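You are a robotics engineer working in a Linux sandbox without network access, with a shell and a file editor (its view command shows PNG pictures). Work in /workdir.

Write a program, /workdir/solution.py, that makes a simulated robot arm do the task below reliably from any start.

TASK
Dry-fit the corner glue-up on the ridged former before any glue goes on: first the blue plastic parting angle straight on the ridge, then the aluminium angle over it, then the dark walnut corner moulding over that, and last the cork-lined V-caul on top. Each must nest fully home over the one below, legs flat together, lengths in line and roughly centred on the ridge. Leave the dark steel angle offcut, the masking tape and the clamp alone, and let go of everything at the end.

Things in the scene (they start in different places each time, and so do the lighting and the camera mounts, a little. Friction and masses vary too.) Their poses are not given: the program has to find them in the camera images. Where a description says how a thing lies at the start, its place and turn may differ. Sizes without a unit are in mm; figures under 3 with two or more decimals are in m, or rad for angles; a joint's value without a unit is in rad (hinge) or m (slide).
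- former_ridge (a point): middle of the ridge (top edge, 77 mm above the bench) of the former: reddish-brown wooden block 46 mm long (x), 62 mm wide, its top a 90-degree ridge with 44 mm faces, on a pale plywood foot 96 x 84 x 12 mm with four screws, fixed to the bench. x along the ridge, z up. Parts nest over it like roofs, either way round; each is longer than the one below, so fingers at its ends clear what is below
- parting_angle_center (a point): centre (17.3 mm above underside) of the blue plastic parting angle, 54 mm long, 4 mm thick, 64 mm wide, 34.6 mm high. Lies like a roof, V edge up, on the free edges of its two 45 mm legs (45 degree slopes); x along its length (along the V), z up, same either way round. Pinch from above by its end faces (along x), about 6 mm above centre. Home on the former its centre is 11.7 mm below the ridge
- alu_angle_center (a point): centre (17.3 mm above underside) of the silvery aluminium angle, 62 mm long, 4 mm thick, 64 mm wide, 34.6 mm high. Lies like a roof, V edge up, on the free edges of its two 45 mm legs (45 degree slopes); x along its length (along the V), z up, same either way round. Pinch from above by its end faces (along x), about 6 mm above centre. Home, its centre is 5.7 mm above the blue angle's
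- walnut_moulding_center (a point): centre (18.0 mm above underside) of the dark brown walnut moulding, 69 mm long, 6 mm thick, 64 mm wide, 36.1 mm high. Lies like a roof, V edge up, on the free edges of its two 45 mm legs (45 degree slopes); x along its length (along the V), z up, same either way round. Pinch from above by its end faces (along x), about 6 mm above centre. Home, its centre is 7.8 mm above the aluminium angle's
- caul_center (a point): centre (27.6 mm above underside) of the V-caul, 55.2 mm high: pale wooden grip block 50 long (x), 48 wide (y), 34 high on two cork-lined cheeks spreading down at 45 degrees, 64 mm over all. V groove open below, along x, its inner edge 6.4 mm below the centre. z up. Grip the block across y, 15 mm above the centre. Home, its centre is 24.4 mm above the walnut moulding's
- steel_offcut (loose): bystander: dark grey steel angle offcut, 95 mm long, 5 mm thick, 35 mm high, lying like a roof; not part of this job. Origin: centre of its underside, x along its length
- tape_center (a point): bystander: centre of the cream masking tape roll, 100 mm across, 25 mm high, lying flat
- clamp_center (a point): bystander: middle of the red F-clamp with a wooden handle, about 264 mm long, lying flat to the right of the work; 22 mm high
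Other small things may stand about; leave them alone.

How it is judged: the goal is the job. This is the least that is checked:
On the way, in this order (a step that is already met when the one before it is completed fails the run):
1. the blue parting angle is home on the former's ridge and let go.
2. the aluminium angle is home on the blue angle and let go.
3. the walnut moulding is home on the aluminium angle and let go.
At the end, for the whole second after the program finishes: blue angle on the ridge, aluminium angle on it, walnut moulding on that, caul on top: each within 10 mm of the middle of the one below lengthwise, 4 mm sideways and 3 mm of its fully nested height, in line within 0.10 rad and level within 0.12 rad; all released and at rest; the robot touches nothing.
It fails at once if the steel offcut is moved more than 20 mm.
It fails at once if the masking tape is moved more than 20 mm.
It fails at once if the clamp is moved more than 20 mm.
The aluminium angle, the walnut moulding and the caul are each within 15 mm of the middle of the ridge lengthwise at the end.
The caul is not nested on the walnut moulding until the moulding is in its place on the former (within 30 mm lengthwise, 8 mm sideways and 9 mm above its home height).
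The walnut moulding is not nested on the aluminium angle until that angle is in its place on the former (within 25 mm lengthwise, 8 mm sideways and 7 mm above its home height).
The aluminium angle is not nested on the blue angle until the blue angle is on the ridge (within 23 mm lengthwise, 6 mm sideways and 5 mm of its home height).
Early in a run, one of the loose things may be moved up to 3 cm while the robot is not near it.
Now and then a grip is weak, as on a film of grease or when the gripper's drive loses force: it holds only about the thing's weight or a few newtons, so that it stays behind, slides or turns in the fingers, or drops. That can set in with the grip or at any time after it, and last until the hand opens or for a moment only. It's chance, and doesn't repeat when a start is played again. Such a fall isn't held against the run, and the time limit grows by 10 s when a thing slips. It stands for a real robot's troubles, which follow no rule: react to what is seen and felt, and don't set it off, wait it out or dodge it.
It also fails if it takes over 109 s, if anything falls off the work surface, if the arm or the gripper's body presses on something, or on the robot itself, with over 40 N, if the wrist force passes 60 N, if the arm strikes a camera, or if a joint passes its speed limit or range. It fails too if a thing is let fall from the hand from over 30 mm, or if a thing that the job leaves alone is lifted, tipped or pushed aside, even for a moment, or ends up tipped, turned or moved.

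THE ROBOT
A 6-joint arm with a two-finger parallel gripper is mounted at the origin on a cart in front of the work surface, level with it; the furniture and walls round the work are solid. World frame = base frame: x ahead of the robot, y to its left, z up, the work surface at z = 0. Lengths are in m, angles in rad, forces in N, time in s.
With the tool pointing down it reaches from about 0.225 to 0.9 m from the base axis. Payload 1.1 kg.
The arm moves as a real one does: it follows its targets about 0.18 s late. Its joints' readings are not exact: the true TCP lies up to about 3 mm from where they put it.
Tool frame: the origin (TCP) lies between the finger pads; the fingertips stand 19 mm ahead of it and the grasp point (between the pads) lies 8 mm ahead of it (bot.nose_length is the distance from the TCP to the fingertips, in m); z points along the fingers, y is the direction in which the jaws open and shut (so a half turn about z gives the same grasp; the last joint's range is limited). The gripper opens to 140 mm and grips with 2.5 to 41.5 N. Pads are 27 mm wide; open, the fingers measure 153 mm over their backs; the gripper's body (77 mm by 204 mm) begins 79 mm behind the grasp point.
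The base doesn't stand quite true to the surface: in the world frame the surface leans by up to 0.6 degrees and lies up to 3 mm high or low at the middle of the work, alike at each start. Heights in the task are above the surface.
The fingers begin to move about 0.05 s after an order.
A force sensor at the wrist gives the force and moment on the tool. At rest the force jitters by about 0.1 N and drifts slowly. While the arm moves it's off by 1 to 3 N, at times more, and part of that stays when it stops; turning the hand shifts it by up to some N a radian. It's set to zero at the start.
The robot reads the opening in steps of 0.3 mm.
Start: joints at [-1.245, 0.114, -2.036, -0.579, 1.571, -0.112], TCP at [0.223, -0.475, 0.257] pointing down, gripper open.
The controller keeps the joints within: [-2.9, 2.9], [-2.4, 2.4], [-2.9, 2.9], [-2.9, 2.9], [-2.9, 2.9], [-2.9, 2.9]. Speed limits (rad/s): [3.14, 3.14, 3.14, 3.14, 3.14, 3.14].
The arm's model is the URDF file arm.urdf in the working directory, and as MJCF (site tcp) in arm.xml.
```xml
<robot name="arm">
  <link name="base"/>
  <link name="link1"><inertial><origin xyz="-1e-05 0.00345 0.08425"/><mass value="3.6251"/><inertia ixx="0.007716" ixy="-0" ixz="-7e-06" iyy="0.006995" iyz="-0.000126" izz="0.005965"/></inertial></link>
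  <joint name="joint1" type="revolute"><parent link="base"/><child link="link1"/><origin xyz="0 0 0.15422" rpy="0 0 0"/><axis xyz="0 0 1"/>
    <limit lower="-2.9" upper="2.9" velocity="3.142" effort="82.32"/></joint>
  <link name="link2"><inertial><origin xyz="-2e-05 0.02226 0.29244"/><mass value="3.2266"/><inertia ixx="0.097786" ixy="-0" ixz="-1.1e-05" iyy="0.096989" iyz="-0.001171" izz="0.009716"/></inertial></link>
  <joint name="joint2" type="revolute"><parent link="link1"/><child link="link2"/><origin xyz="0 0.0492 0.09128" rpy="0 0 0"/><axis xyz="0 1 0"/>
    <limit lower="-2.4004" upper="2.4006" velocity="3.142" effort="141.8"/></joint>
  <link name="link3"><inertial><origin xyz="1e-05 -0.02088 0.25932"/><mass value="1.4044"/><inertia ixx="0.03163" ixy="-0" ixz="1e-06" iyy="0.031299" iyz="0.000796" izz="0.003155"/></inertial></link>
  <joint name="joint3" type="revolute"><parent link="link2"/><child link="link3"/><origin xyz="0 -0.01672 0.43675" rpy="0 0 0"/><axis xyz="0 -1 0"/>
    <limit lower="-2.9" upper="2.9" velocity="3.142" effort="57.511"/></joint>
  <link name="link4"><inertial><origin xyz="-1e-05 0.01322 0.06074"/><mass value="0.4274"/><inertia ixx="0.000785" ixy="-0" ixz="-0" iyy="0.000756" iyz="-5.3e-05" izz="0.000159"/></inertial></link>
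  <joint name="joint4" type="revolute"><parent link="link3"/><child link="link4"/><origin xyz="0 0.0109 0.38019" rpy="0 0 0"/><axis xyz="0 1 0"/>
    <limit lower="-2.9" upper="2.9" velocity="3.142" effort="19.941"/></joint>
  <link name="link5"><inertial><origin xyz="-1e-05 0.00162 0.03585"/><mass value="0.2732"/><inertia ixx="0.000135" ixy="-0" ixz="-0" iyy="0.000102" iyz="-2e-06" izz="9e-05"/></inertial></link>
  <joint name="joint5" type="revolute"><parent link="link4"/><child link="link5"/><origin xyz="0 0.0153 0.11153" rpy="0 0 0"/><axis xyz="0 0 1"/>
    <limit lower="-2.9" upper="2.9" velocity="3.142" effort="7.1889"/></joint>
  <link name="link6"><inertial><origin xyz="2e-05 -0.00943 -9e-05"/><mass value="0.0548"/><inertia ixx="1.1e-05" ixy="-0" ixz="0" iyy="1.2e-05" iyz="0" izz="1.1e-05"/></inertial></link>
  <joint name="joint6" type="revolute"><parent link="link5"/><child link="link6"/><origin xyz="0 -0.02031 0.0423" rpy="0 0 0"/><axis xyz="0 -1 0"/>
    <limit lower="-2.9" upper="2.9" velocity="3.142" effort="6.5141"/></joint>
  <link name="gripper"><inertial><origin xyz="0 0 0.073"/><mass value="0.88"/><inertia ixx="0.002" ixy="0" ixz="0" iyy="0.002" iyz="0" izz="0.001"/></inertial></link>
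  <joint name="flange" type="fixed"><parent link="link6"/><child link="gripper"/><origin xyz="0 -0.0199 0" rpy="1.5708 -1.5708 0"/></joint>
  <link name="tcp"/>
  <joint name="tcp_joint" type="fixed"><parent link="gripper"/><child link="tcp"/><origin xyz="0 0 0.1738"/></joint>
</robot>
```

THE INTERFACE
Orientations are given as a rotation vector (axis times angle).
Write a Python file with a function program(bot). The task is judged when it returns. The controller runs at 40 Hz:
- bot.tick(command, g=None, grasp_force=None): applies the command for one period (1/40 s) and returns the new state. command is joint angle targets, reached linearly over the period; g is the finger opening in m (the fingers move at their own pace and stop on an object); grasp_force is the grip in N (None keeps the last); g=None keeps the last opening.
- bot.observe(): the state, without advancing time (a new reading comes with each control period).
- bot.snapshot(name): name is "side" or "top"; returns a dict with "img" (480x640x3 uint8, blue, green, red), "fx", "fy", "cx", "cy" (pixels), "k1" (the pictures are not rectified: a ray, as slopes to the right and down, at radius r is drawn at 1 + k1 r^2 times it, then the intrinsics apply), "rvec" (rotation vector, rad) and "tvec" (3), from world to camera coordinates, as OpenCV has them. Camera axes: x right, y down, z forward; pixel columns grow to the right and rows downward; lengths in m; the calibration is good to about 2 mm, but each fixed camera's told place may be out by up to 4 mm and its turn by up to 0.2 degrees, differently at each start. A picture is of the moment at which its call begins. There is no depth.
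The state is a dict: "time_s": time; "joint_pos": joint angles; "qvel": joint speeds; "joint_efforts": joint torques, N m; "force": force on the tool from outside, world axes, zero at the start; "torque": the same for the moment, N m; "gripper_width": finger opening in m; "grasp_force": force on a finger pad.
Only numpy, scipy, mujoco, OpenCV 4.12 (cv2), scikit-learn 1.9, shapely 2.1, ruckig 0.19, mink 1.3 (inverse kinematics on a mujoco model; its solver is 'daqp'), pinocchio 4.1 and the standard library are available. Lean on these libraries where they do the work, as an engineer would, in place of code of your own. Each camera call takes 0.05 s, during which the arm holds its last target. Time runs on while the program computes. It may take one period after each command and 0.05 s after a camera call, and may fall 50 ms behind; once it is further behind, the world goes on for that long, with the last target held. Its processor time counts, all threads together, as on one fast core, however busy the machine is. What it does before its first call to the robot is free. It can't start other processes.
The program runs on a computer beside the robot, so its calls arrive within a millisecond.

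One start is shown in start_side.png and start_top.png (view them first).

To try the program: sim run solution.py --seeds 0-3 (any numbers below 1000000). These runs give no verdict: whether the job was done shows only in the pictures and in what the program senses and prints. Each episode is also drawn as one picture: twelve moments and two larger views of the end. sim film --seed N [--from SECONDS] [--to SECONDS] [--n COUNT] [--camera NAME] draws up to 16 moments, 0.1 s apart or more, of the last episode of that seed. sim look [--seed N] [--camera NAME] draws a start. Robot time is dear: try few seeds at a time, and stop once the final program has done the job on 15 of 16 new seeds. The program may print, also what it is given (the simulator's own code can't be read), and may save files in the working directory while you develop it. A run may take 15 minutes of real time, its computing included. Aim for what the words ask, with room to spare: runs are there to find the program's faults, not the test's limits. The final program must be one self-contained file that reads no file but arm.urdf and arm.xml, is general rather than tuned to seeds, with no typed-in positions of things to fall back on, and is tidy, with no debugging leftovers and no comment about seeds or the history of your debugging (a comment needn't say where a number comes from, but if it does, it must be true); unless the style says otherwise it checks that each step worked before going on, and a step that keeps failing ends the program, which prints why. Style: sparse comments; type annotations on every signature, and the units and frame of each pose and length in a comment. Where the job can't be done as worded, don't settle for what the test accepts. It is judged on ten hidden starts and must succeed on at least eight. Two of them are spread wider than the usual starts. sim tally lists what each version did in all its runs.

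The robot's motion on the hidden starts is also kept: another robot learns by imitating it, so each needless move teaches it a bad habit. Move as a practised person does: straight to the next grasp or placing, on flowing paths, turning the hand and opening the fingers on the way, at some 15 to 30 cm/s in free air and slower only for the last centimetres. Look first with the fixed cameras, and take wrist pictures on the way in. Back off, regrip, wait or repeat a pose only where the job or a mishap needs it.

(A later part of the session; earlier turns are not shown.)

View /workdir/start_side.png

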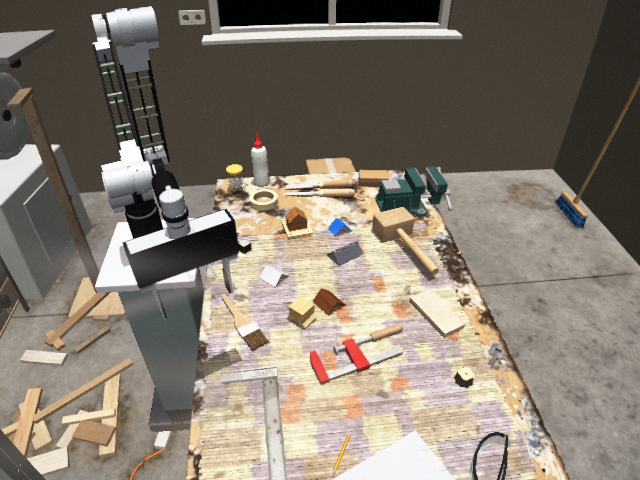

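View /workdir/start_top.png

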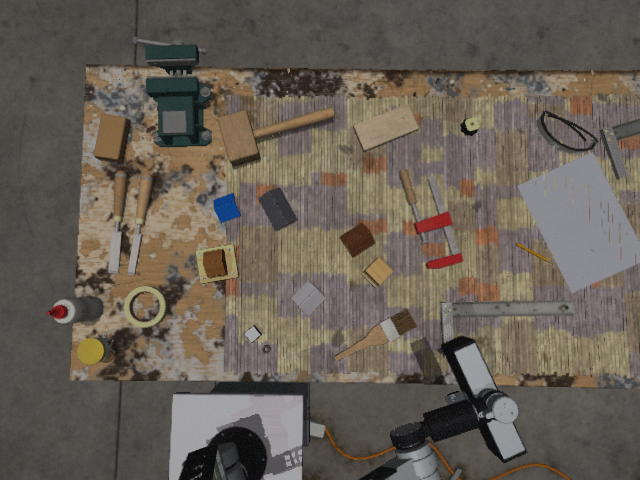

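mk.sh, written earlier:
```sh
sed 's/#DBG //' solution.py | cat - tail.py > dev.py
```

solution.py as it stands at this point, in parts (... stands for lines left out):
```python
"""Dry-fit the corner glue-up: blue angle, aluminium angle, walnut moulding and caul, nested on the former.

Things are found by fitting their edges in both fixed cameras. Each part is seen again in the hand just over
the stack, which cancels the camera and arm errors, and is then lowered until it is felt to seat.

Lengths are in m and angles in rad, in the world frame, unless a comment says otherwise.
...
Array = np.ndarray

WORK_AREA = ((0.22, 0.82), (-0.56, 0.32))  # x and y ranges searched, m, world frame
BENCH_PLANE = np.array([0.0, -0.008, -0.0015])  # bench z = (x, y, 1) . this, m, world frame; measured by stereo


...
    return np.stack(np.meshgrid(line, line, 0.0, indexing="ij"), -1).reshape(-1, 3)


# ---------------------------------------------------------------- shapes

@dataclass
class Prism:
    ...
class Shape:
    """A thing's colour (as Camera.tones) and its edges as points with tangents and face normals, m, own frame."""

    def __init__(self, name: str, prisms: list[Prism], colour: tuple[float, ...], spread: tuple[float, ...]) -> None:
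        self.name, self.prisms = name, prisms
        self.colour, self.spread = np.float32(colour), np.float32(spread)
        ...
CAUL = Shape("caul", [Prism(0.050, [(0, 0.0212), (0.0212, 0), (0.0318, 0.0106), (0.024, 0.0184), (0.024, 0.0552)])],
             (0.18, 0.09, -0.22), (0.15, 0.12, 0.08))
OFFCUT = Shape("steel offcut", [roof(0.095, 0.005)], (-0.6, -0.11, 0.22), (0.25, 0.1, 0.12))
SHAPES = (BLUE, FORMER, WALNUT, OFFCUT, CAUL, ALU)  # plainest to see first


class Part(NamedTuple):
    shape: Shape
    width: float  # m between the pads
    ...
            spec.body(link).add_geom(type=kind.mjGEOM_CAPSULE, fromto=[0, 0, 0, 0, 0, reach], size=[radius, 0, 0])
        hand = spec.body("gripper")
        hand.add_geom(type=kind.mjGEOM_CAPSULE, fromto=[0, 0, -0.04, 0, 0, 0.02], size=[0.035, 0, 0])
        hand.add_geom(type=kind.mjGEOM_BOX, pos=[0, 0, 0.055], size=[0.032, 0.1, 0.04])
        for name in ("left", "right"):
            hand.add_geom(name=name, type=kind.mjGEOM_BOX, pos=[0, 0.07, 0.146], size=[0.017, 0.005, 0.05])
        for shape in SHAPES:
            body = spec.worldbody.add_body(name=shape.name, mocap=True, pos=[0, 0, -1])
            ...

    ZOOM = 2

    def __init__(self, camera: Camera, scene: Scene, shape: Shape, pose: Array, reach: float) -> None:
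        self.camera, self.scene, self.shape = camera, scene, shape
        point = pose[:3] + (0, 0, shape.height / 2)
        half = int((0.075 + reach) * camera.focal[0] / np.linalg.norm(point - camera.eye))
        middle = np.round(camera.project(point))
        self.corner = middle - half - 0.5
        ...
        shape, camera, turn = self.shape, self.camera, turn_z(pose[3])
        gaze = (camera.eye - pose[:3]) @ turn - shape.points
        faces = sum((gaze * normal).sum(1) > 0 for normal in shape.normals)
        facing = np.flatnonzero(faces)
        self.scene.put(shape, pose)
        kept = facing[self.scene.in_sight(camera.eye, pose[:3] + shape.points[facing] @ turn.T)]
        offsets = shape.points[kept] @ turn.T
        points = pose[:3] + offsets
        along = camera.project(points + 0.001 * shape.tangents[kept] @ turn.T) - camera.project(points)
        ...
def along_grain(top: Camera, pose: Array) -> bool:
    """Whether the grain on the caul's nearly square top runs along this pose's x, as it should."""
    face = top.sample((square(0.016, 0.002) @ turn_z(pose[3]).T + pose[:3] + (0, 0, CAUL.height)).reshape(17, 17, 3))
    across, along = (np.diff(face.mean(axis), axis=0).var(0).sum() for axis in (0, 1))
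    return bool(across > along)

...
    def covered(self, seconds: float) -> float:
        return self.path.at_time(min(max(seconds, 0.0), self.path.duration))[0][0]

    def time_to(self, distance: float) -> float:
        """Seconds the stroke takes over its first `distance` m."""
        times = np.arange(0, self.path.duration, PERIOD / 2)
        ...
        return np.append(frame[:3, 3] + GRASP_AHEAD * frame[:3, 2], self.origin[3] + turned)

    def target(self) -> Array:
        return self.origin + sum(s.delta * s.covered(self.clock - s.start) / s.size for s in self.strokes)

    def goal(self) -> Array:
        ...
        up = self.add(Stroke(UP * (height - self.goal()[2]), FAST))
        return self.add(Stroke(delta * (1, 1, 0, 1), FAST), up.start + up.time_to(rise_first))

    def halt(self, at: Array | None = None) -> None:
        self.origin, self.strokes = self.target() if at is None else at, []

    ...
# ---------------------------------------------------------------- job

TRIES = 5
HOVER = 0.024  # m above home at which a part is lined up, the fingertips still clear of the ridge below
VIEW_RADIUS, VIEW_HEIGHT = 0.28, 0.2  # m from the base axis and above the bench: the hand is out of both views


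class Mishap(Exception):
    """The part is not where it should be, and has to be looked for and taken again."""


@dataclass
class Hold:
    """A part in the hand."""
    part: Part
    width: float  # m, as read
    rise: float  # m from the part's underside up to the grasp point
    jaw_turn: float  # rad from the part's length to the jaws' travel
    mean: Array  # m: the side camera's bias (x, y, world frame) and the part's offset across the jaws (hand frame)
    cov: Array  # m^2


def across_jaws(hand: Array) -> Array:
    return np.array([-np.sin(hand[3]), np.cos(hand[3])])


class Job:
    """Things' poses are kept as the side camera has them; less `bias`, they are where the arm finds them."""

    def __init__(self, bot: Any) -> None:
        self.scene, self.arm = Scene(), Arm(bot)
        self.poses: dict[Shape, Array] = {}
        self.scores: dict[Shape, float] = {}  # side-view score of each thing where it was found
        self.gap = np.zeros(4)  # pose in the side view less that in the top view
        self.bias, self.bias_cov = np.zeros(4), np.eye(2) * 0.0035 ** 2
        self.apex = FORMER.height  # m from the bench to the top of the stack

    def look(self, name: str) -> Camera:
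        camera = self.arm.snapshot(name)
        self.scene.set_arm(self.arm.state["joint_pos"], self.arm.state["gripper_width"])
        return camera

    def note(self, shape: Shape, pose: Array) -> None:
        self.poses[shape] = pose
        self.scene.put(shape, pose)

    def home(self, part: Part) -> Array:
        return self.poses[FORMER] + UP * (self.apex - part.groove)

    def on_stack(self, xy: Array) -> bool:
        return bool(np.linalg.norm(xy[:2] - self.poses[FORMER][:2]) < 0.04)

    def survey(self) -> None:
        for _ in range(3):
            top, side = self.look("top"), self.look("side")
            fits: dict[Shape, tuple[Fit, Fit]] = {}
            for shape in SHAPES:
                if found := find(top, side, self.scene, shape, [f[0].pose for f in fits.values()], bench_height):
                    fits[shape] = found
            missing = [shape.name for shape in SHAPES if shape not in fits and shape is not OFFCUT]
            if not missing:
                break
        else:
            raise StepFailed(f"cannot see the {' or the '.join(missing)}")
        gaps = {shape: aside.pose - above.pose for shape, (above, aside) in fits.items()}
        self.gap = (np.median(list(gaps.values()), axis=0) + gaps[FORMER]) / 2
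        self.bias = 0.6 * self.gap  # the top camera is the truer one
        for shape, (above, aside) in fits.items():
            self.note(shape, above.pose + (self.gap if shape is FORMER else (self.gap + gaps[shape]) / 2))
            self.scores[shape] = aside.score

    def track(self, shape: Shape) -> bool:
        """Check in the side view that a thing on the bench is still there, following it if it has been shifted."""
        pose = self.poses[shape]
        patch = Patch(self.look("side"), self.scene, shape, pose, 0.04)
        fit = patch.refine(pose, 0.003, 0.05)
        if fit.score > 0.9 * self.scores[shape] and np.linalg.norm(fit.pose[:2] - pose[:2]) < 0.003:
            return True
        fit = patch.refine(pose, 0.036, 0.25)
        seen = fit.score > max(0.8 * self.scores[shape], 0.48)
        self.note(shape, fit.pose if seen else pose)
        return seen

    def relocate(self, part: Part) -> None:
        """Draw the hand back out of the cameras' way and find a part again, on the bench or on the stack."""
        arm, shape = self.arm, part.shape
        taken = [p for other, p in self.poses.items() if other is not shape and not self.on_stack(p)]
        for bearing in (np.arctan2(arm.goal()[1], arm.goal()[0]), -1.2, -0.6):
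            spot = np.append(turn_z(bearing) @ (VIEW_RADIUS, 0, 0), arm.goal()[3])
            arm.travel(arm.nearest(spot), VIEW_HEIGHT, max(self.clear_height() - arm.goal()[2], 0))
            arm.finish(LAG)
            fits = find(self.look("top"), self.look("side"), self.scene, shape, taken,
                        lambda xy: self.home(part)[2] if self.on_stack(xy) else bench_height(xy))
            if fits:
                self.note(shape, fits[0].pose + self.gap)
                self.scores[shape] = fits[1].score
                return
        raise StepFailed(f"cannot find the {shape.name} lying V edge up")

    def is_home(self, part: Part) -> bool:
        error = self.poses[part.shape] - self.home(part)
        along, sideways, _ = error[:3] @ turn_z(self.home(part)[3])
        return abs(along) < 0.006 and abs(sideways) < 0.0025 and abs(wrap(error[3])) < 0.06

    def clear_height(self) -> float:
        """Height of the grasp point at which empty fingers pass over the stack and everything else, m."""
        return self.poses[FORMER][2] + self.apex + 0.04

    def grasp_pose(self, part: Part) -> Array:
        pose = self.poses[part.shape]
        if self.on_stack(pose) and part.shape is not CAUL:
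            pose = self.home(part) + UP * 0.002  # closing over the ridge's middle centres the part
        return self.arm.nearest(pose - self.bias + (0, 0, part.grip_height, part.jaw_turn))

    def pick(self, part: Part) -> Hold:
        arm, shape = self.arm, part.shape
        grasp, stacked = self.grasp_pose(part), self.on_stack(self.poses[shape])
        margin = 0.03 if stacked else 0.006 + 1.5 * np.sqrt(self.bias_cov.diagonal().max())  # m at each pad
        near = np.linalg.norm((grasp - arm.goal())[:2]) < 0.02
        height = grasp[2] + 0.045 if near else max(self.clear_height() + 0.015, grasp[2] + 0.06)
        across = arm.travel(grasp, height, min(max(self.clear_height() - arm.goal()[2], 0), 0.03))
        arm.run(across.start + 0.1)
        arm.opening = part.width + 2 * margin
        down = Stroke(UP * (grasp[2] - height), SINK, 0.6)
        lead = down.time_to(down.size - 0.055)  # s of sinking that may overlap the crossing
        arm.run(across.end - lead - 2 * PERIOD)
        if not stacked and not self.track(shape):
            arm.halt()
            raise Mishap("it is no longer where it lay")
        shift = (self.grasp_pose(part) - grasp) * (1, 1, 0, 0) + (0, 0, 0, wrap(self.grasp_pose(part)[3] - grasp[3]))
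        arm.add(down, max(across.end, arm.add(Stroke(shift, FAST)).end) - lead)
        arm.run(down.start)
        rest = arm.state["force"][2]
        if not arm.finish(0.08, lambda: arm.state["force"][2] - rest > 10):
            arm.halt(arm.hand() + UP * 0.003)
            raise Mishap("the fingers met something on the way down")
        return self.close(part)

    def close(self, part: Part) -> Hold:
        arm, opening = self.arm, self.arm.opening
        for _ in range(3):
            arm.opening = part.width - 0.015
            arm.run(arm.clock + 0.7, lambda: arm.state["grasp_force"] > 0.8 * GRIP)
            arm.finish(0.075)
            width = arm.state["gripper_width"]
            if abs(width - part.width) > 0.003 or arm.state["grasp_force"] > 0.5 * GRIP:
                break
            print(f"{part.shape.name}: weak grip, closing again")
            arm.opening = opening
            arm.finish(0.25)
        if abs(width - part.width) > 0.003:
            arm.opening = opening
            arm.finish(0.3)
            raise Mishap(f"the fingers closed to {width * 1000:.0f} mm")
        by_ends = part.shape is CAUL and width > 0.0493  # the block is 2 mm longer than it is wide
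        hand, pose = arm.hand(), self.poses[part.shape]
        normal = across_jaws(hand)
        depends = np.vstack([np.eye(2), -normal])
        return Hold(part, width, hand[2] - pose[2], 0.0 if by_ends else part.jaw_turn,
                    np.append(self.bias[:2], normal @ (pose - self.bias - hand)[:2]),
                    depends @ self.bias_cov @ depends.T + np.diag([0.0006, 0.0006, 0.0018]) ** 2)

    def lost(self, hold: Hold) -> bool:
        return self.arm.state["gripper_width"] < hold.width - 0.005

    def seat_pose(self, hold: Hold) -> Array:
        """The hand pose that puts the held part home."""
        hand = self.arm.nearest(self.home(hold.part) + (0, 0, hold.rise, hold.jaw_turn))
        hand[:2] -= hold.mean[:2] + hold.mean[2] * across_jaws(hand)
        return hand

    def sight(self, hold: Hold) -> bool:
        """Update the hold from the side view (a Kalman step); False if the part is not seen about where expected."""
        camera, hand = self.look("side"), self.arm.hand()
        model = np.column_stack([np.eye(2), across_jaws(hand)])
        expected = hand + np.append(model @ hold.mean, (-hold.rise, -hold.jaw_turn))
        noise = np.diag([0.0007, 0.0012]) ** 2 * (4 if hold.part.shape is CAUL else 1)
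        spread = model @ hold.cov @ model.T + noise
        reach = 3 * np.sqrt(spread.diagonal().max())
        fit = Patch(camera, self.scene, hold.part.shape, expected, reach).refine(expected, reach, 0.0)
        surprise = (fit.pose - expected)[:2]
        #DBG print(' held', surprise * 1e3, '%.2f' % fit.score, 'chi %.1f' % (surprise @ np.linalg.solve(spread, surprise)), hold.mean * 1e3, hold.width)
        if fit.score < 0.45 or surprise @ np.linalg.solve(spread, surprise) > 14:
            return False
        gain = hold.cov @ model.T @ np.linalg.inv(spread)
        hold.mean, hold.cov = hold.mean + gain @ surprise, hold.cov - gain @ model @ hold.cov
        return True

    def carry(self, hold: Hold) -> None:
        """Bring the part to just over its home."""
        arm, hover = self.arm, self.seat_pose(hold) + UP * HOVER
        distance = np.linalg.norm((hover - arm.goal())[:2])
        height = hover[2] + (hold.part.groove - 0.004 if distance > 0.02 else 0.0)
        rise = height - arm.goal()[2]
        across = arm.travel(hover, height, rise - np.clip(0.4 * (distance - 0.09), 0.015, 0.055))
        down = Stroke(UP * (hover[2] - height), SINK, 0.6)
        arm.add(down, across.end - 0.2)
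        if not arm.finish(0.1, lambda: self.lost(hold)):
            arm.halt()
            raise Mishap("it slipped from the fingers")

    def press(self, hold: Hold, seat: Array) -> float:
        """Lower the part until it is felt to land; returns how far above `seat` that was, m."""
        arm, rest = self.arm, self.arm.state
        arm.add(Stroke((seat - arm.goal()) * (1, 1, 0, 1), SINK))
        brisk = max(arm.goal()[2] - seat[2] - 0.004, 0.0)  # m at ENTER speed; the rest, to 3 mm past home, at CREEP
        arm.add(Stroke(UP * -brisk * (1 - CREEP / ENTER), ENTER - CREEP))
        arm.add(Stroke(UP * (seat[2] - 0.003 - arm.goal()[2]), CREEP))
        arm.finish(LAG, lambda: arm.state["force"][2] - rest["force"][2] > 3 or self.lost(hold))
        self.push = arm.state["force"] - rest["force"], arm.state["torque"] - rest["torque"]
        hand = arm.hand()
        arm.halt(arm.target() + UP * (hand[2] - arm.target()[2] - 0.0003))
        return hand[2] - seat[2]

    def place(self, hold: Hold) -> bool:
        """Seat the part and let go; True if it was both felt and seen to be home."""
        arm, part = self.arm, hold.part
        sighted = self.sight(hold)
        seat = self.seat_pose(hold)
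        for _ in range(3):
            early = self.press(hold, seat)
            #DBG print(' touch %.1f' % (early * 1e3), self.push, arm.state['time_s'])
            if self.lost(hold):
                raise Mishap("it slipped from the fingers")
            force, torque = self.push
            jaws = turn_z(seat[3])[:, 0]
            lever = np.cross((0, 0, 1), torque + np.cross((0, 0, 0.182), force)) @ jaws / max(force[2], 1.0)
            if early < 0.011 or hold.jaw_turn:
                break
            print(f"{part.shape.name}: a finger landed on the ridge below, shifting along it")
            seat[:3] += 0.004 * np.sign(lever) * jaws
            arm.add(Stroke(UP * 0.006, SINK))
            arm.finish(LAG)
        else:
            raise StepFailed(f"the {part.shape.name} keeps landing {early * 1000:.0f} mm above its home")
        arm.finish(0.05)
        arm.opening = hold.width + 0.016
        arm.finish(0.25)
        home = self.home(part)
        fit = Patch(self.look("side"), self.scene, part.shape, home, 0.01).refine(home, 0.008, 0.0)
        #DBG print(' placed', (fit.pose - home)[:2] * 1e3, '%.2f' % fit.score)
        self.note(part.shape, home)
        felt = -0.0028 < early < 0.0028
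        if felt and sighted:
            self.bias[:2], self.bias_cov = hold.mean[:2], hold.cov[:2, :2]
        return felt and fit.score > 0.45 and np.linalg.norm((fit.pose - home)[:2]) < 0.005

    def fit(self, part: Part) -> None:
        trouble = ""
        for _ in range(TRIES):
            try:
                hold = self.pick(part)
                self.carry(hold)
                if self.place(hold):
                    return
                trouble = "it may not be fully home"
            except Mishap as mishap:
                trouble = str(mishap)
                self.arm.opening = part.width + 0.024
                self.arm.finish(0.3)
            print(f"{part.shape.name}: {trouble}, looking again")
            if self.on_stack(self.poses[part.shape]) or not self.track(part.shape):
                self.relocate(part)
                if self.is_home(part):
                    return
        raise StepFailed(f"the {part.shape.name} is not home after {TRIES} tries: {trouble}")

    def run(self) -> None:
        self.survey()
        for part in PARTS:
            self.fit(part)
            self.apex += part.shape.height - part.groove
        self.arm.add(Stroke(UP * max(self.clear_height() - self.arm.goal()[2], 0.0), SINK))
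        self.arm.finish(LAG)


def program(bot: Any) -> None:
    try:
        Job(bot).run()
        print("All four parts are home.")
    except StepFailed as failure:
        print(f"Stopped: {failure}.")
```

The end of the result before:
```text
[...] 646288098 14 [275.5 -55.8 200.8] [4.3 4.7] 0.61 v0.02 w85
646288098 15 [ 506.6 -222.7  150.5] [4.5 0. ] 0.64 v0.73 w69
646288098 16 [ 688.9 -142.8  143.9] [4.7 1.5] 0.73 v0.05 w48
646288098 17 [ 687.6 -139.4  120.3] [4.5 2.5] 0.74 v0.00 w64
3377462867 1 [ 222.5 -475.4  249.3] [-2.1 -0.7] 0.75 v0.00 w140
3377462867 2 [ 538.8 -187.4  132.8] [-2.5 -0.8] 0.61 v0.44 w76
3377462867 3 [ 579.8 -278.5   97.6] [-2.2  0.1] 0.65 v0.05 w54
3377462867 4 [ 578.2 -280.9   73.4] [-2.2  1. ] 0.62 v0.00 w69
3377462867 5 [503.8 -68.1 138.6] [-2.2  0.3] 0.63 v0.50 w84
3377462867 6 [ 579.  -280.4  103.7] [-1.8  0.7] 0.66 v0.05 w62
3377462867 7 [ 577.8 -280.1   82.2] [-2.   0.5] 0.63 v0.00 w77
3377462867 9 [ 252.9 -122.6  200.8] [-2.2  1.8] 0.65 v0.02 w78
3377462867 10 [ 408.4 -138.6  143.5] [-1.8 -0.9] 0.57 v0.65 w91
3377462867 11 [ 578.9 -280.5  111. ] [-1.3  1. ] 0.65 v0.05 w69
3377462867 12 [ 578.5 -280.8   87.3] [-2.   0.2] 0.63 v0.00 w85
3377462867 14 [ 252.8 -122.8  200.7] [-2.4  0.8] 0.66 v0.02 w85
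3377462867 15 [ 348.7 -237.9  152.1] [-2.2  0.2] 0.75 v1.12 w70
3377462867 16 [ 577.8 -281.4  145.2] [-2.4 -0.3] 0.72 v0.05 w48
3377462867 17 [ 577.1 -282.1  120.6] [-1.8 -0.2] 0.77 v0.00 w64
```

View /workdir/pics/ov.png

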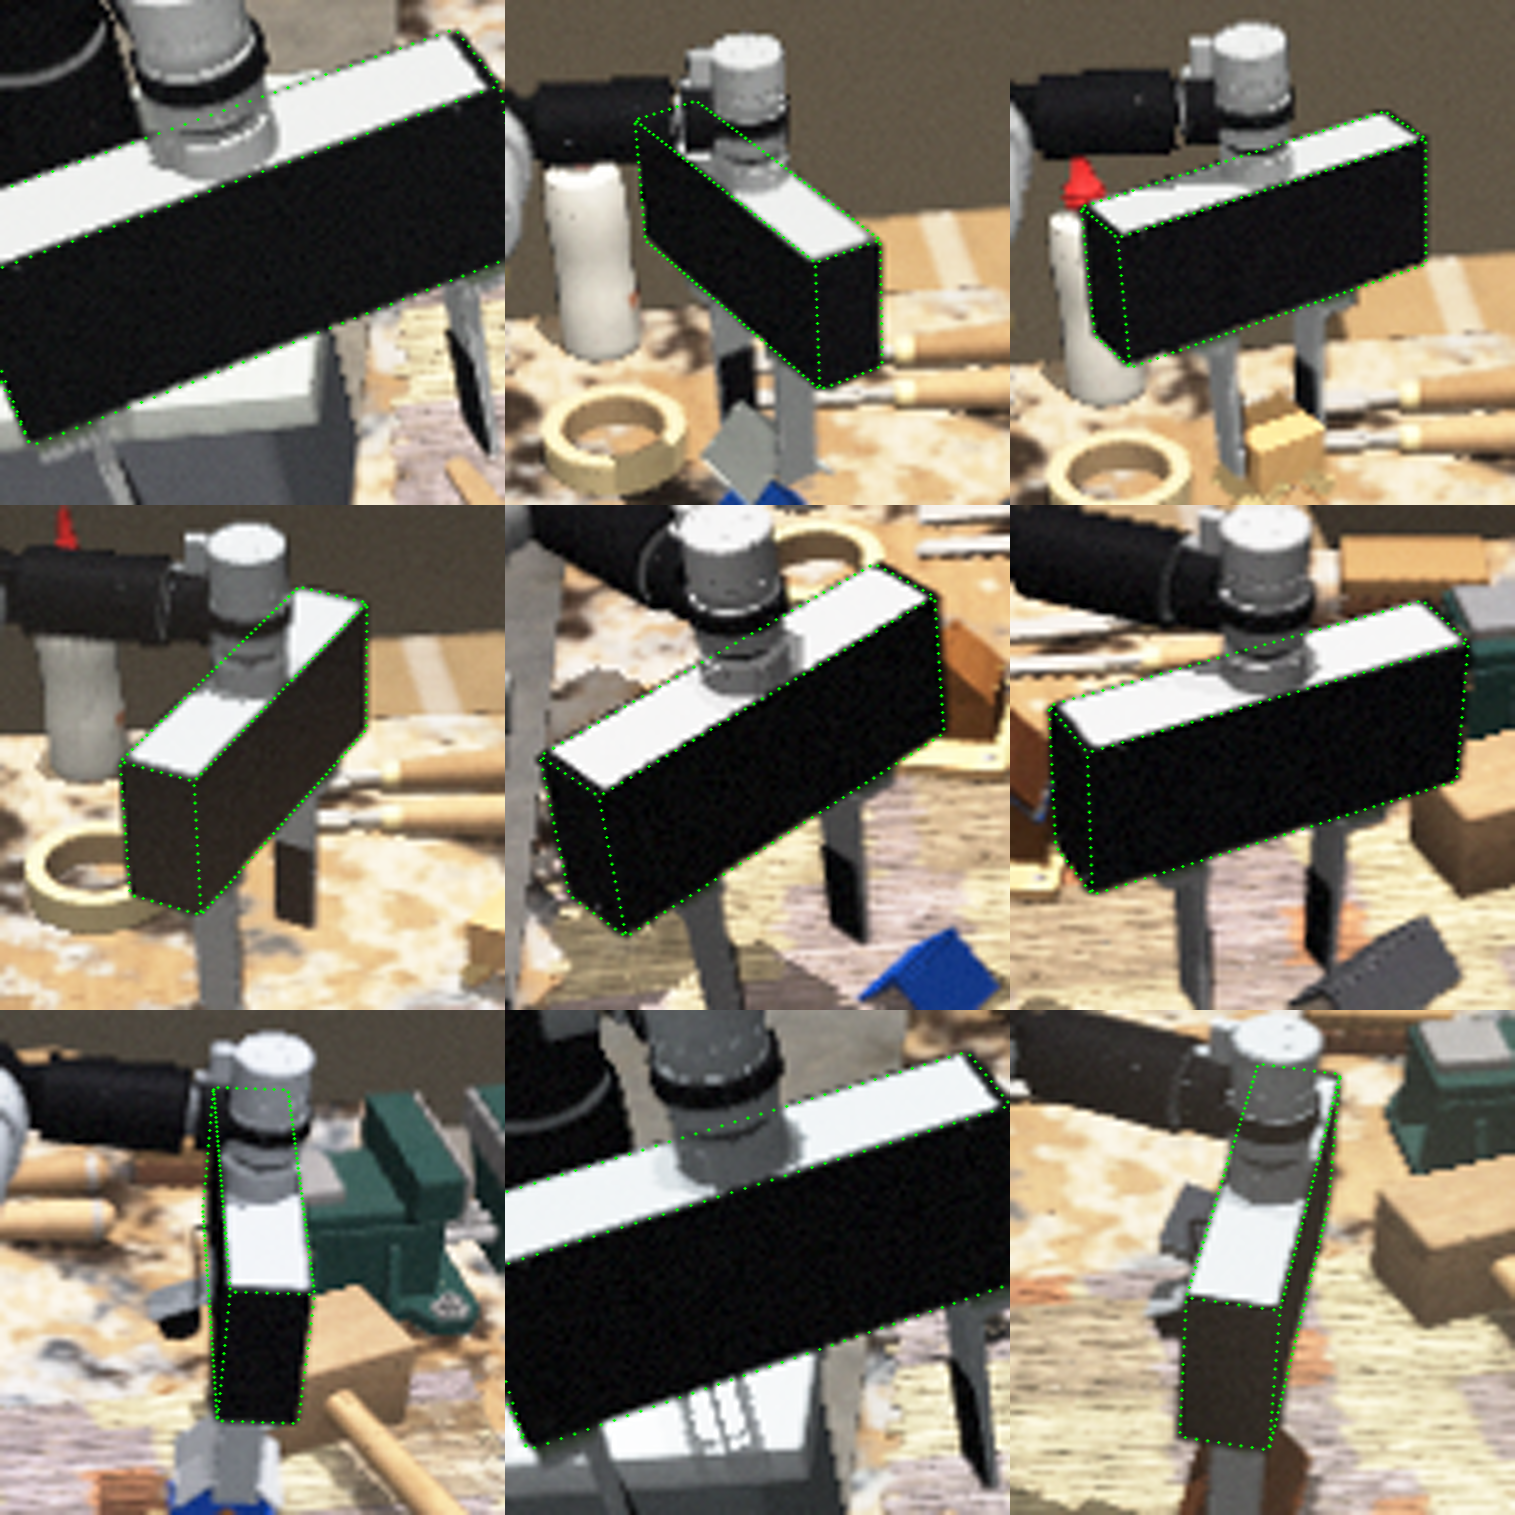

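```bash
cd /workdir; python - <<'E'
s=open('solution.py').read()
def rep(a,b):
    global s
    assert s.count(a)==1,(s.count(a),a); s=s.replace(a,b)
rep('''BENCH_PLANE = np.array([0.0, -0.008, -0.0015])  # bench z = (x, y, 1) . this, m, world frame; measured by stereo''',
'''BENCH_PLANE = np.array([0.0013, -0.0068, 0.0001])  # bench z = (x, y, 1) . this, m, world frame; measured by touch''')
rep('''Things are found by fitting their edges in both fixed cameras. Each part is seen again in the hand just over
the stack, which cancels the camera and arm errors, and is then lowered until it is felt to seat.''',
'''Things are found by fitting their edges in both fixed cameras. The hand and the part in it are seen again just
over the stack, which cancels the camera's and the arm's errors, and the part is lowered until it is felt to seat.''')
rep('''# ---------------------------------------------------------------- shapes
''','''def local_mean(samples: list[tuple[Array, Array]], at: Array) -> Array:
    """Mean of (place, value) samples of a calibration error, the ones nearer to `at` counting more."""
    weights = [1 / (1 + (np.linalg.norm(place[:2] - at[:2]) / 0.2) ** 2) for place, _ in samples]
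    return np.average([value for _, value in samples], axis=0, weights=weights)


# ---------------------------------------------------------------- shapes
''')
rep('''    def __init__(self, name: str, prisms: list[Prism], colour: tuple[float, ...], spread: tuple[float, ...]) -> None:''',
'''    def __init__(self, name: str, prisms: list[Prism], colour: tuple[float, ...] = (),
                 spread: tuple[float, ...] = ()) -> None:''')
rep('''  # plainest to see first
''','''  # plainest to see first
HAND = Shape("gripper body", [Prism(0.2015, [(0.0212, 0), (0.0212, 0.0822)])])  # as it shows in the pictures
HAND_RISE = 0.0995  # m from the grasp point up to the underside of HAND
''')
rep('size=[0.032, 0.1, 0.04]','size=[0.026, 0.105, 0.046]');rep('pos=[0, 0, 0.055]','pos=[0, 0, 0.042]')
rep('pos=[0, 0.07, 0.146], size=[0.017, 0.005, 0.05]','pos=[0, 0.07, 0.14], size=[0.017, 0.005, 0.056]')
rep('''    def __init__(self, camera: Camera, scene: Scene, shape: Shape, pose: Array, reach: float) -> None:''','''    def __init__(self, camera: Camera, scene: Scene | None, shape: Shape, pose: Array, reach: float) -> None:''')
rep('''        half = int((0.075 + reach) * camera.focal[0] / np.linalg.norm(point - camera.eye))''',
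'''        radius = np.linalg.norm(shape.points - (0, 0, shape.height / 2), axis=1).max() + reach
        half = int(radius * camera.focal[0] / np.linalg.norm(point - camera.eye)) + 6''')
rep('''        facing = np.flatnonzero(faces)
        self.scene.put(shape, pose)
        kept = facing[self.scene.in_sight(camera.eye, pose[:3] + shape.points[facing] @ turn.T)]
''','''        kept = facing = np.flatnonzero(faces)
        if self.scene:
            self.scene.put(shape, pose)
            kept = facing[self.scene.in_sight(camera.eye, pose[:3] + shape.points[facing] @ turn.T)]
''')
rep('''    across, along = (np.diff(face.mean(axis), axis=0).var(0).sum() for axis in (0, 1))''',
'''    across, along = (np.minimum(np.abs(np.diff(face.mean(axis), axis=0)), 3).mean() for axis in (0, 1))''')
s=s[:s.index('TRIES = 5')]+'''TRIES = 5
HOVER = 0.024  # m above home at which a part is lined up, the fingertips still clear of the ridge below
VIEW_RADIUS, VIEW_HEIGHT = 0.28, 0.2  # m from the base axis and above the bench: the hand is out of both views
WRIST_RISE = 0.182  # m from the grasp point up to the force sensor


class Mishap(Exception):
    """The part is not where it should be, and has to be looked for and taken again."""


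@dataclass
class Hold:
    """A part in the hand."""
    part: Part
    width: float  # m, as read
    rise: float  # m from the part's underside up to the grasp point
    aside: float  # m from the grasp point to the part's middle, level and square to the jaws' travel
    jaw_turn: float  # rad from the part's length to the jaws' travel


def across_jaws(hand: Array) -> Array:
    return np.array([-np.sin(hand[3]), np.cos(hand[3]), 0, 0])


class Job:
    """Things' poses are kept as the side camera has them; less `bias`, they are where the arm finds them."""

    def __init__(self, bot: Any) -> None:
        self.scene, self.arm = Scene(), Arm(bot)
        self.poses: dict[Shape, Array] = {}
        self.scores: dict[Shape, float] = {}  # side-view score of each thing where it was found
        self.gaps: list[tuple[Array, Array]] = []  # places, and the pose there in the side view less that in the top
        self.biases: list[tuple[Array, Array]] = []  # places, and the hand there in the side view less its reading
        self.ridge = np.zeros(4)  # pose of the middle of the stack's top edge

    def look(self, name: str) -> Camera:
        camera = self.arm.snapshot(name)
        self.scene.set_arm(self.arm.state["joint_pos"], self.arm.state["gripper_width"])
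        if name == "side":
            body = self.arm.hand() + UP * HAND_RISE
            fit = Patch(camera, None, HAND, body, 0.015).refine(body, 0.015, 0.0)
            if fit.score > 0.5:
                self.biases.append((body, fit.pose - body))
        return camera

    def bias(self, at: Array) -> Array:
        return local_mean(self.biases, at)

    def note(self, shape: Shape, pose: Array) -> None:
        self.poses[shape] = pose
        self.scene.put(shape, pose)

    def home(self, part: Part) -> Array:
        return self.ridge - UP * part.groove

    def on_stack(self, xy: Array) -> bool:
        return bool(np.linalg.norm(xy[:2] - self.ridge[:2]) < 0.04)

    def clear_height(self) -> float:
        """Height of the grasp point at which empty fingers pass over the stack and everything else, m."""
        return self.ridge[2] + 0.04

    def survey(self) -> None:
        for _ in range(3):
            top, side = self.look("top"), self.look("side")
            fits: dict[Shape, tuple[Fit, Fit]] = {}
            for shape in SHAPES:
                if found := find(top, side, self.scene, shape, [f[0].pose for f in fits.values()], bench_height):
                    fits[shape] = found
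            missing = [shape.name for shape in SHAPES if shape not in fits and shape is not OFFCUT]
            missing += [] if self.biases else [HAND.name]
            if not missing:
                break
        else:
            raise StepFailed(f"cannot see the {' or the '.join(missing)}")
        self.gaps = [(above.pose, aside.pose - above.pose) for above, aside in fits.values()]
        for shape, (above, aside) in fits.items():
            self.note(shape, 0.6 * (above.pose + local_mean(self.gaps, above.pose)) + 0.4 * aside.pose)
            self.scores[shape] = aside.score
        self.ridge = self.poses[FORMER] + UP * FORMER.height

    def track(self, shape: Shape) -> bool:
        """Check in the side view that a thing on the bench is still there, following it if it has been shifted."""
        pose = self.poses[shape]
        patch = Patch(self.look("side"), self.scene, shape, pose, 0.04)
        fit = patch.refine(pose, 0.0045, 0.05)
        if fit.score < 0.9 * self.scores[shape]:
            fit = patch.refine(pose, 0.036, 0.25)
        #DBG print(' track', (fit.pose - pose) * 1e3, '%.2f/%.2f' % (fit.score, self.scores[shape]), pose[:2] * 1e3)
        seen = fit.score > max(0.75 * self.scores[shape], 0.46)
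        self.note(shape, fit.pose if seen and np.linalg.norm((fit.pose - pose)[:2]) > 0.004 else pose)
        return seen

    def relocate(self, part: Part) -> None:
        """Draw the hand back out of the cameras' way and find a part again, on the bench or on the stack."""
        arm, shape = self.arm, part.shape
        taken = [p for other, p in self.poses.items() if other is not shape and not self.on_stack(p)]
        for bearing in (np.arctan2(arm.goal()[1], arm.goal()[0]), -1.2, -0.6):
            spot = np.append(turn_z(bearing) @ (VIEW_RADIUS, 0, 0), arm.goal()[3])
            arm.travel(arm.nearest(spot), VIEW_HEIGHT, max(self.clear_height() - arm.goal()[2], 0))
            arm.finish(LAG)
            fits = find(self.look("top"), self.look("side"), self.scene, shape, taken,
                        lambda xy: self.home(part)[2] if self.on_stack(xy) else bench_height(xy))
            #DBG print(' relocate', fits, self.home(part))
            if fits:
                self.note(shape, fits[0].pose + local_mean(self.gaps, fits[0].pose))
                self.scores[shape] = fits[1].score
                return
        raise StepFailed(f"cannot find the {shape.name} lying V edge up")

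    def is_home(self, part: Part) -> bool:
        pose, turn = self.poses[part.shape], turn_z(self.ridge[3])
        along, sideways, _ = (pose - self.ridge)[:3] @ turn
        off_middle = (pose - self.poses[FORMER])[:3] @ turn[:, 0]
        return (max(abs(along), abs(off_middle)) < 0.006 and abs(sideways) < 0.0025
                and abs(wrap(pose[3] - self.ridge[3])) < 0.06)

    def grasp_pose(self, part: Part) -> Array:
        pose = self.poses[part.shape]
        if self.on_stack(pose) and part.shape is not CAUL:
            pose = self.home(part) + UP * 0.002  # closing over the ridge's middle centres the part
        return self.arm.nearest(pose - self.bias(pose) + (0, 0, part.grip_height, part.jaw_turn))

    def pick(self, part: Part) -> Hold:
        arm, shape = self.arm, part.shape
        grasp, stacked = self.grasp_pose(part), self.on_stack(self.poses[shape])
        near = np.linalg.norm((grasp - arm.goal())[:2]) < 0.02
        height = max(grasp[2] + 0.06, arm.goal()[2] if near else self.clear_height() + 0.015)
        across = arm.travel(grasp, height, np.clip(self.clear_height() - arm.goal()[2], 0, 0.035))
        down = Stroke(UP * (grasp[2] - height), SINK, 0.6)
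        lead = down.time_to(down.size - 0.055)  # s of sinking that may overlap the crossing
        arm.add(down, across.end - lead)
        arm.run(across.start + 0.1)
        arm.opening = part.width + (0.06 if stacked else 0.018)
        arm.run(down.start + lead - 0.15)
        if not stacked and not self.track(shape):
            arm.halt()
            raise Mishap("it is no longer where it lay")
        shift = self.grasp_pose(part) - grasp
        shift[3] = wrap(shift[3])
        if np.linalg.norm(shift[:2]) > 0.005:
            rest_of_way = down.delta - down.offset(arm.clock)
            arm.cut(down)
            sidestep = arm.add(Stroke(shift, FAST))
            arm.add(Stroke(rest_of_way, SINK, 0.6), sidestep.end - 0.2)
        else:
            arm.add(Stroke(shift, FAST))
        rest = arm.state["force"][2]
        if not arm.finish(0.08, lambda: arm.state["force"][2] - rest > 10):
            arm.halt(arm.hand() + UP * 0.003)
            raise Mishap("the fingers met something on the way down")
        return self.close(part)

    def close(self, part: Part) -> Hold:
        arm, opening = self.arm, self.arm.opening
        for _ in range(3):
            arm.opening = part.width - 0.015
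            arm.run(arm.clock + 0.7, lambda: arm.state["grasp_force"] > 0.8 * GRIP)
            arm.finish(0.075)
            width, hand, pose = arm.state["gripper_width"], arm.hand(), self.poses[part.shape]
            if abs(width - part.width) > 0.004:
                raise Mishap(f"the fingers closed to {width * 1000:.0f} mm")
            if arm.state["grasp_force"] > 0.5 * GRIP:
                aside = across_jaws(hand) @ (pose - self.bias(pose) - hand)
                return Hold(part, width, hand[2] - pose[2], aside, part.jaw_turn)
            print(f"{part.shape.name}: the grip is weak, closing again")
            arm.opening = opening
            arm.finish(0.25)
        raise Mishap("the grip stays weak")

    def lost(self, hold: Hold) -> bool:
        return self.arm.state["gripper_width"] < hold.width - 0.006

    def seat_pose(self, hold: Hold) -> Array:
        """The hand pose that puts the held part home."""
        hand = self.arm.nearest(self.home(hold.part) + (0, 0, hold.rise, hold.jaw_turn))
        return hand - self.bias(hand) - hold.aside * across_jaws(hand)

    def carry(self, hold: Hold) -> None:
        """Bring the part to just over its home."""
        arm, hover = self.arm, self.seat_pose(hold) + UP * HOVER
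        way = hover - arm.goal()
        distance = np.linalg.norm(way[:2])
        arch = hold.part.groove - 0.004 if distance > 0.02 or abs(way[3]) > 0.5 else 0.0
        overlap = np.clip(0.4 * (distance - 0.09), 0.015, 0.055)  # m of the rise that may overlap the crossing
        across = arm.travel(hover, hover[2] + arch, way[2] + arch - overlap)
        arm.add(Stroke(UP * -arch, SINK, 0.6), across.end - 0.2)
        if not arm.finish(0.1, lambda: self.lost(hold)):
            arm.halt()
            raise Mishap("it slipped from the fingers")

    def sight(self, hold: Hold) -> bool:
        """Correct the hold from the side view (a Kalman step); False if the part is not about where expected."""
        camera, hand = self.look("side"), self.arm.hand()
        expected = hand + self.bias(hand) + hold.aside * across_jaws(hand) - (0, 0, hold.rise, hold.jaw_turn)
        fit = Patch(camera, self.scene, hold.part.shape, expected, 0.009).refine(expected, 0.009, 0.0)
        gaze = camera.eye - expected[:3]
        model = np.column_stack([across_jaws(hand)[:2], gaze[:2] / gaze[2]])  # shift seen per m of aside and of rise
        prior = np.diag([0.002, 0.002]) ** 2
        spread = model @ prior @ model.T + np.diag([0.0008, 0.0013]) ** 2
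        surprise = (fit.pose - expected)[:2]
        weighted = np.linalg.solve(spread, surprise)
        #DBG print(' held', surprise * 1e3, '%.2f' % fit.score, 'chi %.1f' % (surprise @ weighted), 'aside,rise', prior @ model.T @ weighted * 1e3, 'w %.1f' % (hold.width * 1e3), 'grip %.0f' % self.arm.state['grasp_force'], 'bias', self.bias(hand)[:2] * 1e3)
        if fit.score < 0.48 or surprise @ weighted > 14:
            return False
        hold.aside, hold.rise = (hold.aside, hold.rise) + prior @ model.T @ weighted
        return True

    def press(self, hold: Hold, seat: Array) -> tuple[float, float]:
        """Lower the part until it is felt to land: how far above `seat`, and how far out along the jaws, in m."""
        arm, rest = self.arm, self.arm.state
        arm.add(Stroke((seat - arm.goal()) * (1, 1, 0, 1), SINK))
        brisk = max(arm.goal()[2] - seat[2] - 0.003, 0.0)  # m at ENTER speed; the rest, to 4 mm past home, at CREEP
        arm.add(Stroke(UP * -brisk * (1 - CREEP / ENTER), ENTER - CREEP))
        arm.add(Stroke(UP * (seat[2] - 0.004 - arm.goal()[2]), CREEP))
        arm.finish(LAG, lambda: arm.state["force"][2] - rest["force"][2] > 4 or self.lost(hold))
        early = arm.hand()[2] - seat[2]
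        arm.halt(arm.target() + UP * (arm.hand()[2] - arm.target()[2] - 0.0003))
        arm.finish(0.05)
        if self.lost(hold):
            raise Mishap("it slipped from the fingers")
        force = arm.state["force"] - rest["force"]
        moment = arm.state["torque"] - rest["torque"] + np.cross((0, 0, WRIST_RISE), force)
        lever = -moment @ across_jaws(seat)[:3] / max(force[2], 1.0)
        #DBG print(' touch %.1f lever %.0f' % (early * 1e3, lever * 1e3), force, arm.state['time_s'])
        return early, lever

    def place(self, hold: Hold) -> bool:
        """Seat the part and let go; True if it was both felt and seen to be home."""
        arm, part = self.arm, hold.part
        sighted = self.sight(hold)
        seat = self.seat_pose(hold)
        for _ in range(4):
            early, lever = self.press(hold, seat)
            if part.shape is CAUL and hold.jaw_turn and hold.width > 0.0495 and early > 0.018:
                print("caul: held by its ends and landing crosswise, turning it")
                hold.jaw_turn = 0.0
                self.carry(hold)
                seat = self.seat_pose(hold)
            elif part.shape is not CAUL and early > 0.011 and abs(lever) > 0.018:
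                print(f"{part.shape.name}: a finger landed on the ridge below, shifting along it")
                seat[:3] += 0.004 * np.sign(lever) * turn_z(seat[3])[:, 0]
                arm.add(Stroke(UP * 0.006, SINK))
                arm.finish(LAG)
            else:
                break
        else:
            raise StepFailed(f"the {part.shape.name} keeps landing {early * 1000:.0f} mm above its home")
        arm.opening = hold.width + 0.016
        arm.finish(0.25)
        home = self.home(part)
        fit = Patch(self.look("side"), self.scene, part.shape, home, 0.009).refine(home, 0.009, 0.0)
        along, sideways, _ = np.abs((fit.pose - home)[:3] @ turn_z(home[3]))
        #DBG print(' placed', ((fit.pose - home)[:3] @ turn_z(home[3]))[:2] * 1e3, '%.2f' % fit.score)
        self.note(part.shape, home)
        return early < (0.005 if sighted else 0.003) and fit.score > 0.48 and along < 0.007 and sideways < 0.0035

    def nest(self, part: Part) -> None:
        trouble = ""
        for _ in range(TRIES):
            try:
                hold = self.pick(part)
                self.carry(hold)
                if self.place(hold):
                    return
                trouble = "it may not be fully home"
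            except Mishap as mishap:
                trouble = str(mishap)
                self.arm.opening = part.width + 0.018
                self.arm.finish(0.3)
            print(f"{part.shape.name}: {trouble}, looking again")
            if self.on_stack(self.poses[part.shape]) or not self.track(part.shape):
                self.relocate(part)
                if self.is_home(part):
                    return
        raise StepFailed(f"the {part.shape.name} is not home after {TRIES} tries: {trouble}")

    def run(self) -> None:
        self.survey()
        for part in PARTS:
            self.nest(part)
            length = turn_z(self.ridge[3])[:, 0]
            self.ridge[:3] += length * (length @ (self.poses[part.shape] - self.ridge)[:3])
            self.ridge[2] += part.shape.height - part.groove
        self.arm.add(Stroke(UP * max(self.clear_height() - self.arm.goal()[2], 0.0), SINK))
        self.arm.finish(LAG)


def program(bot: Any) -> None:
    try:
        Job(bot).run()
        print("All four parts are home.")
    except StepFailed as failure:
        print(f"Stopped: {failure}.")
'''
rep('''    def time_to(self''','''    def offset(self, clock: float) -> Array:
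        return self.delta * self.covered(clock - self.start) / self.size

    def time_to(self''')
rep('sum(s.delta * s.covered(self.clock - s.start) / s.size for s in self.strokes)','sum(s.offset(self.clock) for s in self.strokes)')
rep('''    def halt(self''','''    def cut(self, stroke: Stroke) -> None:
        """End one stroke where it has got to."""
        self.origin = self.origin + stroke.offset(self.clock)
        self.strokes.remove(stroke)

    def halt(self''')
open('solution.py','w').write(s)
E
sh mk.sh; sim run dev.py --seeds 4,6,8,9 | grep -v drawn
```

```text
seed 4: ran (30.88 s, 0.38 s of it while the program computed)
  peaks (forces smoothed over 0.04 s; joint_speed as a share of its limit): {'wrist_N': 11.79, 'joint_speed': 0.28}
  printed:
     track [-0.9 -0.8  0.  14. ] 0.80/0.82 [466.11  41.13]
     held [ 0.5 -2.2] 0.81 chi 0.8 aside,rise [0.85 1.3 ] w 53.7 grip 20 bias [-1.5  -5.54]
     touch 3.2 lever -15 [-2.96  2.21  7.94] 7.4833
     placed [ 0.55 -0.61] 0.81
     track [-0.5  0.3  0.   7. ] 0.53/0.66 [584.86 -29.74]
     held [1.7 2. ] 0.57 chi 1.7 aside,rise [ 1.06 -1.96] w 61.8 grip 20 bias [-1.6  -5.64]
     touch 2.7 lever -16 [-6.53  4.34 10.39] 14.0083
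     placed [ 1.21 -0.15] 0.67
     track [ 0.3  0.5  0.  -7. ] 0.65/0.68 [ 600.34 -160.39]
     held [1.2 0.5] 0.71 chi 0.5 aside,rise [ 0.92 -0.77] w 68.8 grip 20 bias [-1.65 -5.63]
     touch 1.7 lever -17 [-6.67  4.53 10.1 ] 19.6583
     placed [0.44 0.23] 0.63
     track [-0.7 -1.3  0.  17. ] 0.56/0.59 [629.08  60.66]
     held [1.7 0. ] 0.60 chi 3.0 aside,rise [1.42 0.39] w 48.8 grip 20 bias [-1.65 -5.87]
     touch 6.7 lever -51 [-4.9   2.52  9.61] 26.6583
     placed [ 1.02 -1.5 ] 0.62
    caul: it may not be fully home, looking again
     relocate (Fit(pose=array([ 0.59, -0.35,  0.08,  1.08]), score=0.6736189126968384), Fit(pose=array([ 0.59, -0.35,  0.08,  1.08]), score=0.6653240323066711)) [ 0.59 -0.36  0.08  1.08]
    All four parts are home.
    tag 555796904
seed 6: ran (29.17 s, 0.39 s of it while the program computed)
  peaks (forces smoothed over 0.04 s; joint_speed as a share of its limit): {'wrist_N': 17.38, 'joint_speed': 0.58}
  printed:
     track [  0.1   0.7   0.  -13. ] 0.75/0.76 [610.68  40.44]
     held [ 1.5 -1.5] 0.79 chi 0.9 aside,rise [1.54 0.7 ] w 54.2 grip 20 bias [ 3.7  -0.08]
     touch 3.1 lever -27 [-0.25  0.75  6.1 ] 7.0417
     placed [-0.53  0.11] 0.85
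     track [ -0.2   0.8   0.  -13. ] 0.63/0.64 [ 549.28 -375.28]
     held [1.2 1.2] 0.69 chi 0.4 aside,rise [ 0.76 -0.93] w 61.8 grip 5 bias [ 3.75 -0.35]
     touch 5.7 lever -8 [-10.62   2.46  16.78] 12.9917
     placed [0. 0.] 0.67
    aluminium angle: it may not be fully home, looking again
     relocate (Fit(pose=array([ 0.69, -0.14,  0.06,  1.41]), score=0.5898551940917969), Fit(pose=array([ 0.69, -0.14,  0.06,  1.41]), score=0.7090451717376709)) [ 0.69 -0.14  0.06  1.4 ]
     track [  0.8  -1.3   0.  -43. ] 0.71/0.69 [483.85  55.39]
     held [ 0.3 -1.3] 0.69 chi 0.3 aside,rise [0.5  0.76] w 68.8 grip 20 bias [3.78 0.08]
     touch 3.5 lever -7 [-6.47  1.96 10.24] 21.2167
     placed [-4.77  1.22] 0.67
     track [  0.5  -0.2   0.  -27. ] 0.58/0.62 [ 608.04 -293.05]
     held [ 0.9 -1.5] 0.54 chi 2.1 aside,rise [-0.73  0.  ] w 48.0 grip 20 bias [ 3.62 -0.05]
     touch 1.4 lever -58 [-5.93  1.27  8.31] 26.7667
     placed [-0.3  -0.05] 0.56
    All four parts are home.
    tag 646288098
seed 8: ran (26.72 s, 0.4 s of it while the program computed)
  peaks (forces smoothed over 0.04 s; joint_speed as a share of its limit): {'wrist_N': 15.03, 'joint_speed': 0.47}
  printed:
     track [ 16.3   3.3   0.  -20. ] 0.76/0.75 [477.75  38.54]
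     held [ 0.  -2.5] 0.60 chi 0.9 aside,rise [0.09 1.64] w 54.2 grip 20 bias [ 1.63 -8.58]
     touch 2.2 lever -35 [0.58 1.64 7.3 ] 7.2
     placed [-0.63 -1.06] 0.74
     track [-0.3 -1.   0.  -7. ] 0.61/0.62 [613.78  44.37]
     held [ 0.2 -1.8] 0.52 chi 0.5 aside,rise [0.24 1.21] w 62.1 grip 20 bias [ 1.6  -9.22]
     touch 1.9 lever -34 [-2.8   1.04  8.15] 12.85
     placed [-0.68 -0.53] 0.68
     track [ -0.2   0.2   0.  -20. ] 0.58/0.67 [ 515.55 -355.66]
     held [0.7 1.2] 0.66 chi 0.2 aside,rise [ 0.58 -0.68] w 68.8 grip 20 bias [ 1.57 -8.76]
     touch 0.8 lever -21 [-8.52  1.   14.27] 18.675
     placed [-0.43 -1.44] 0.59
     track [  0.3  -0.7   0.  -13. ] 0.56/0.63 [ 647.77 -263.73]
     held [ 1.  -0.8] 0.61 chi 1.0 aside,rise [ 1.2  -0.32] w 48.0 grip 20 bias [ 1.67 -8.84]
     touch 0.8 lever 30 [-6.72  1.38 12.12] 24.325
     placed [ 0.49 -0.46] 0.57
    All four parts are home.
    tag 3544743028
seed 9: ran (28.22 s, 0.39 s of it while the program computed)
  peaks (forces smoothed over 0.04 s; joint_speed as a share of its limit): {'wrist_N': 9.26, 'joint_speed': 0.4}
  printed:
     track [-0.3  0.5  0.  -7. ] 0.82/0.82 [524.75 -23.89]
     held [3. 2.] 0.80 chi 2.0 aside,rise [ 2.45 -1.05] w 53.7 grip 20 bias [-3.65 -0.98]
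     touch 1.5 lever -13 [-4.71  1.2   8.07] 6.9667
     placed [ 0.54 -1.72] 0.79
     track [-12.   19.5   0.   20. ] 0.63/0.60 [ 468.39 -331.82]
     held [-1.3 -1.5] 0.58 chi 0.5 aside,rise [-0.99  0.89] w 61.8 grip 20 bias [-3.5  -0.95]
     touch -0.5 lever -9 [-5.64  0.02  8.12] 13.0167
     placed [0.14 0.48] 0.59
     track [ 0.  -0.5  0.   7. ] 0.67/0.68 [467.08  65.74]
     held [ 1.2 -1.5] 0.65 chi 1.1 aside,rise [1.26 1.14] w 68.8 grip 20 bias [-3.71 -0.61]
     touch 2.9 lever -20 [-2.13  1.78 10.29] 19.8167
     placed [-2.6   0.03] 0.61
     track [-0.2  1.3  0.  23. ] 0.61/0.66 [456.32 -93.88]
     held [ 0.  -0.5] 0.65 chi 0.0 aside,rise [0.19 0.21] w 48.2 grip 20 bias [-3.83 -1.08]
     touch 0.4 lever 27 [-4.34  0.64  6.56] 25.8167
     placed [ 0.24 -0.59] 0.61
    All four parts are home.
    tag 433275273
4 run
```

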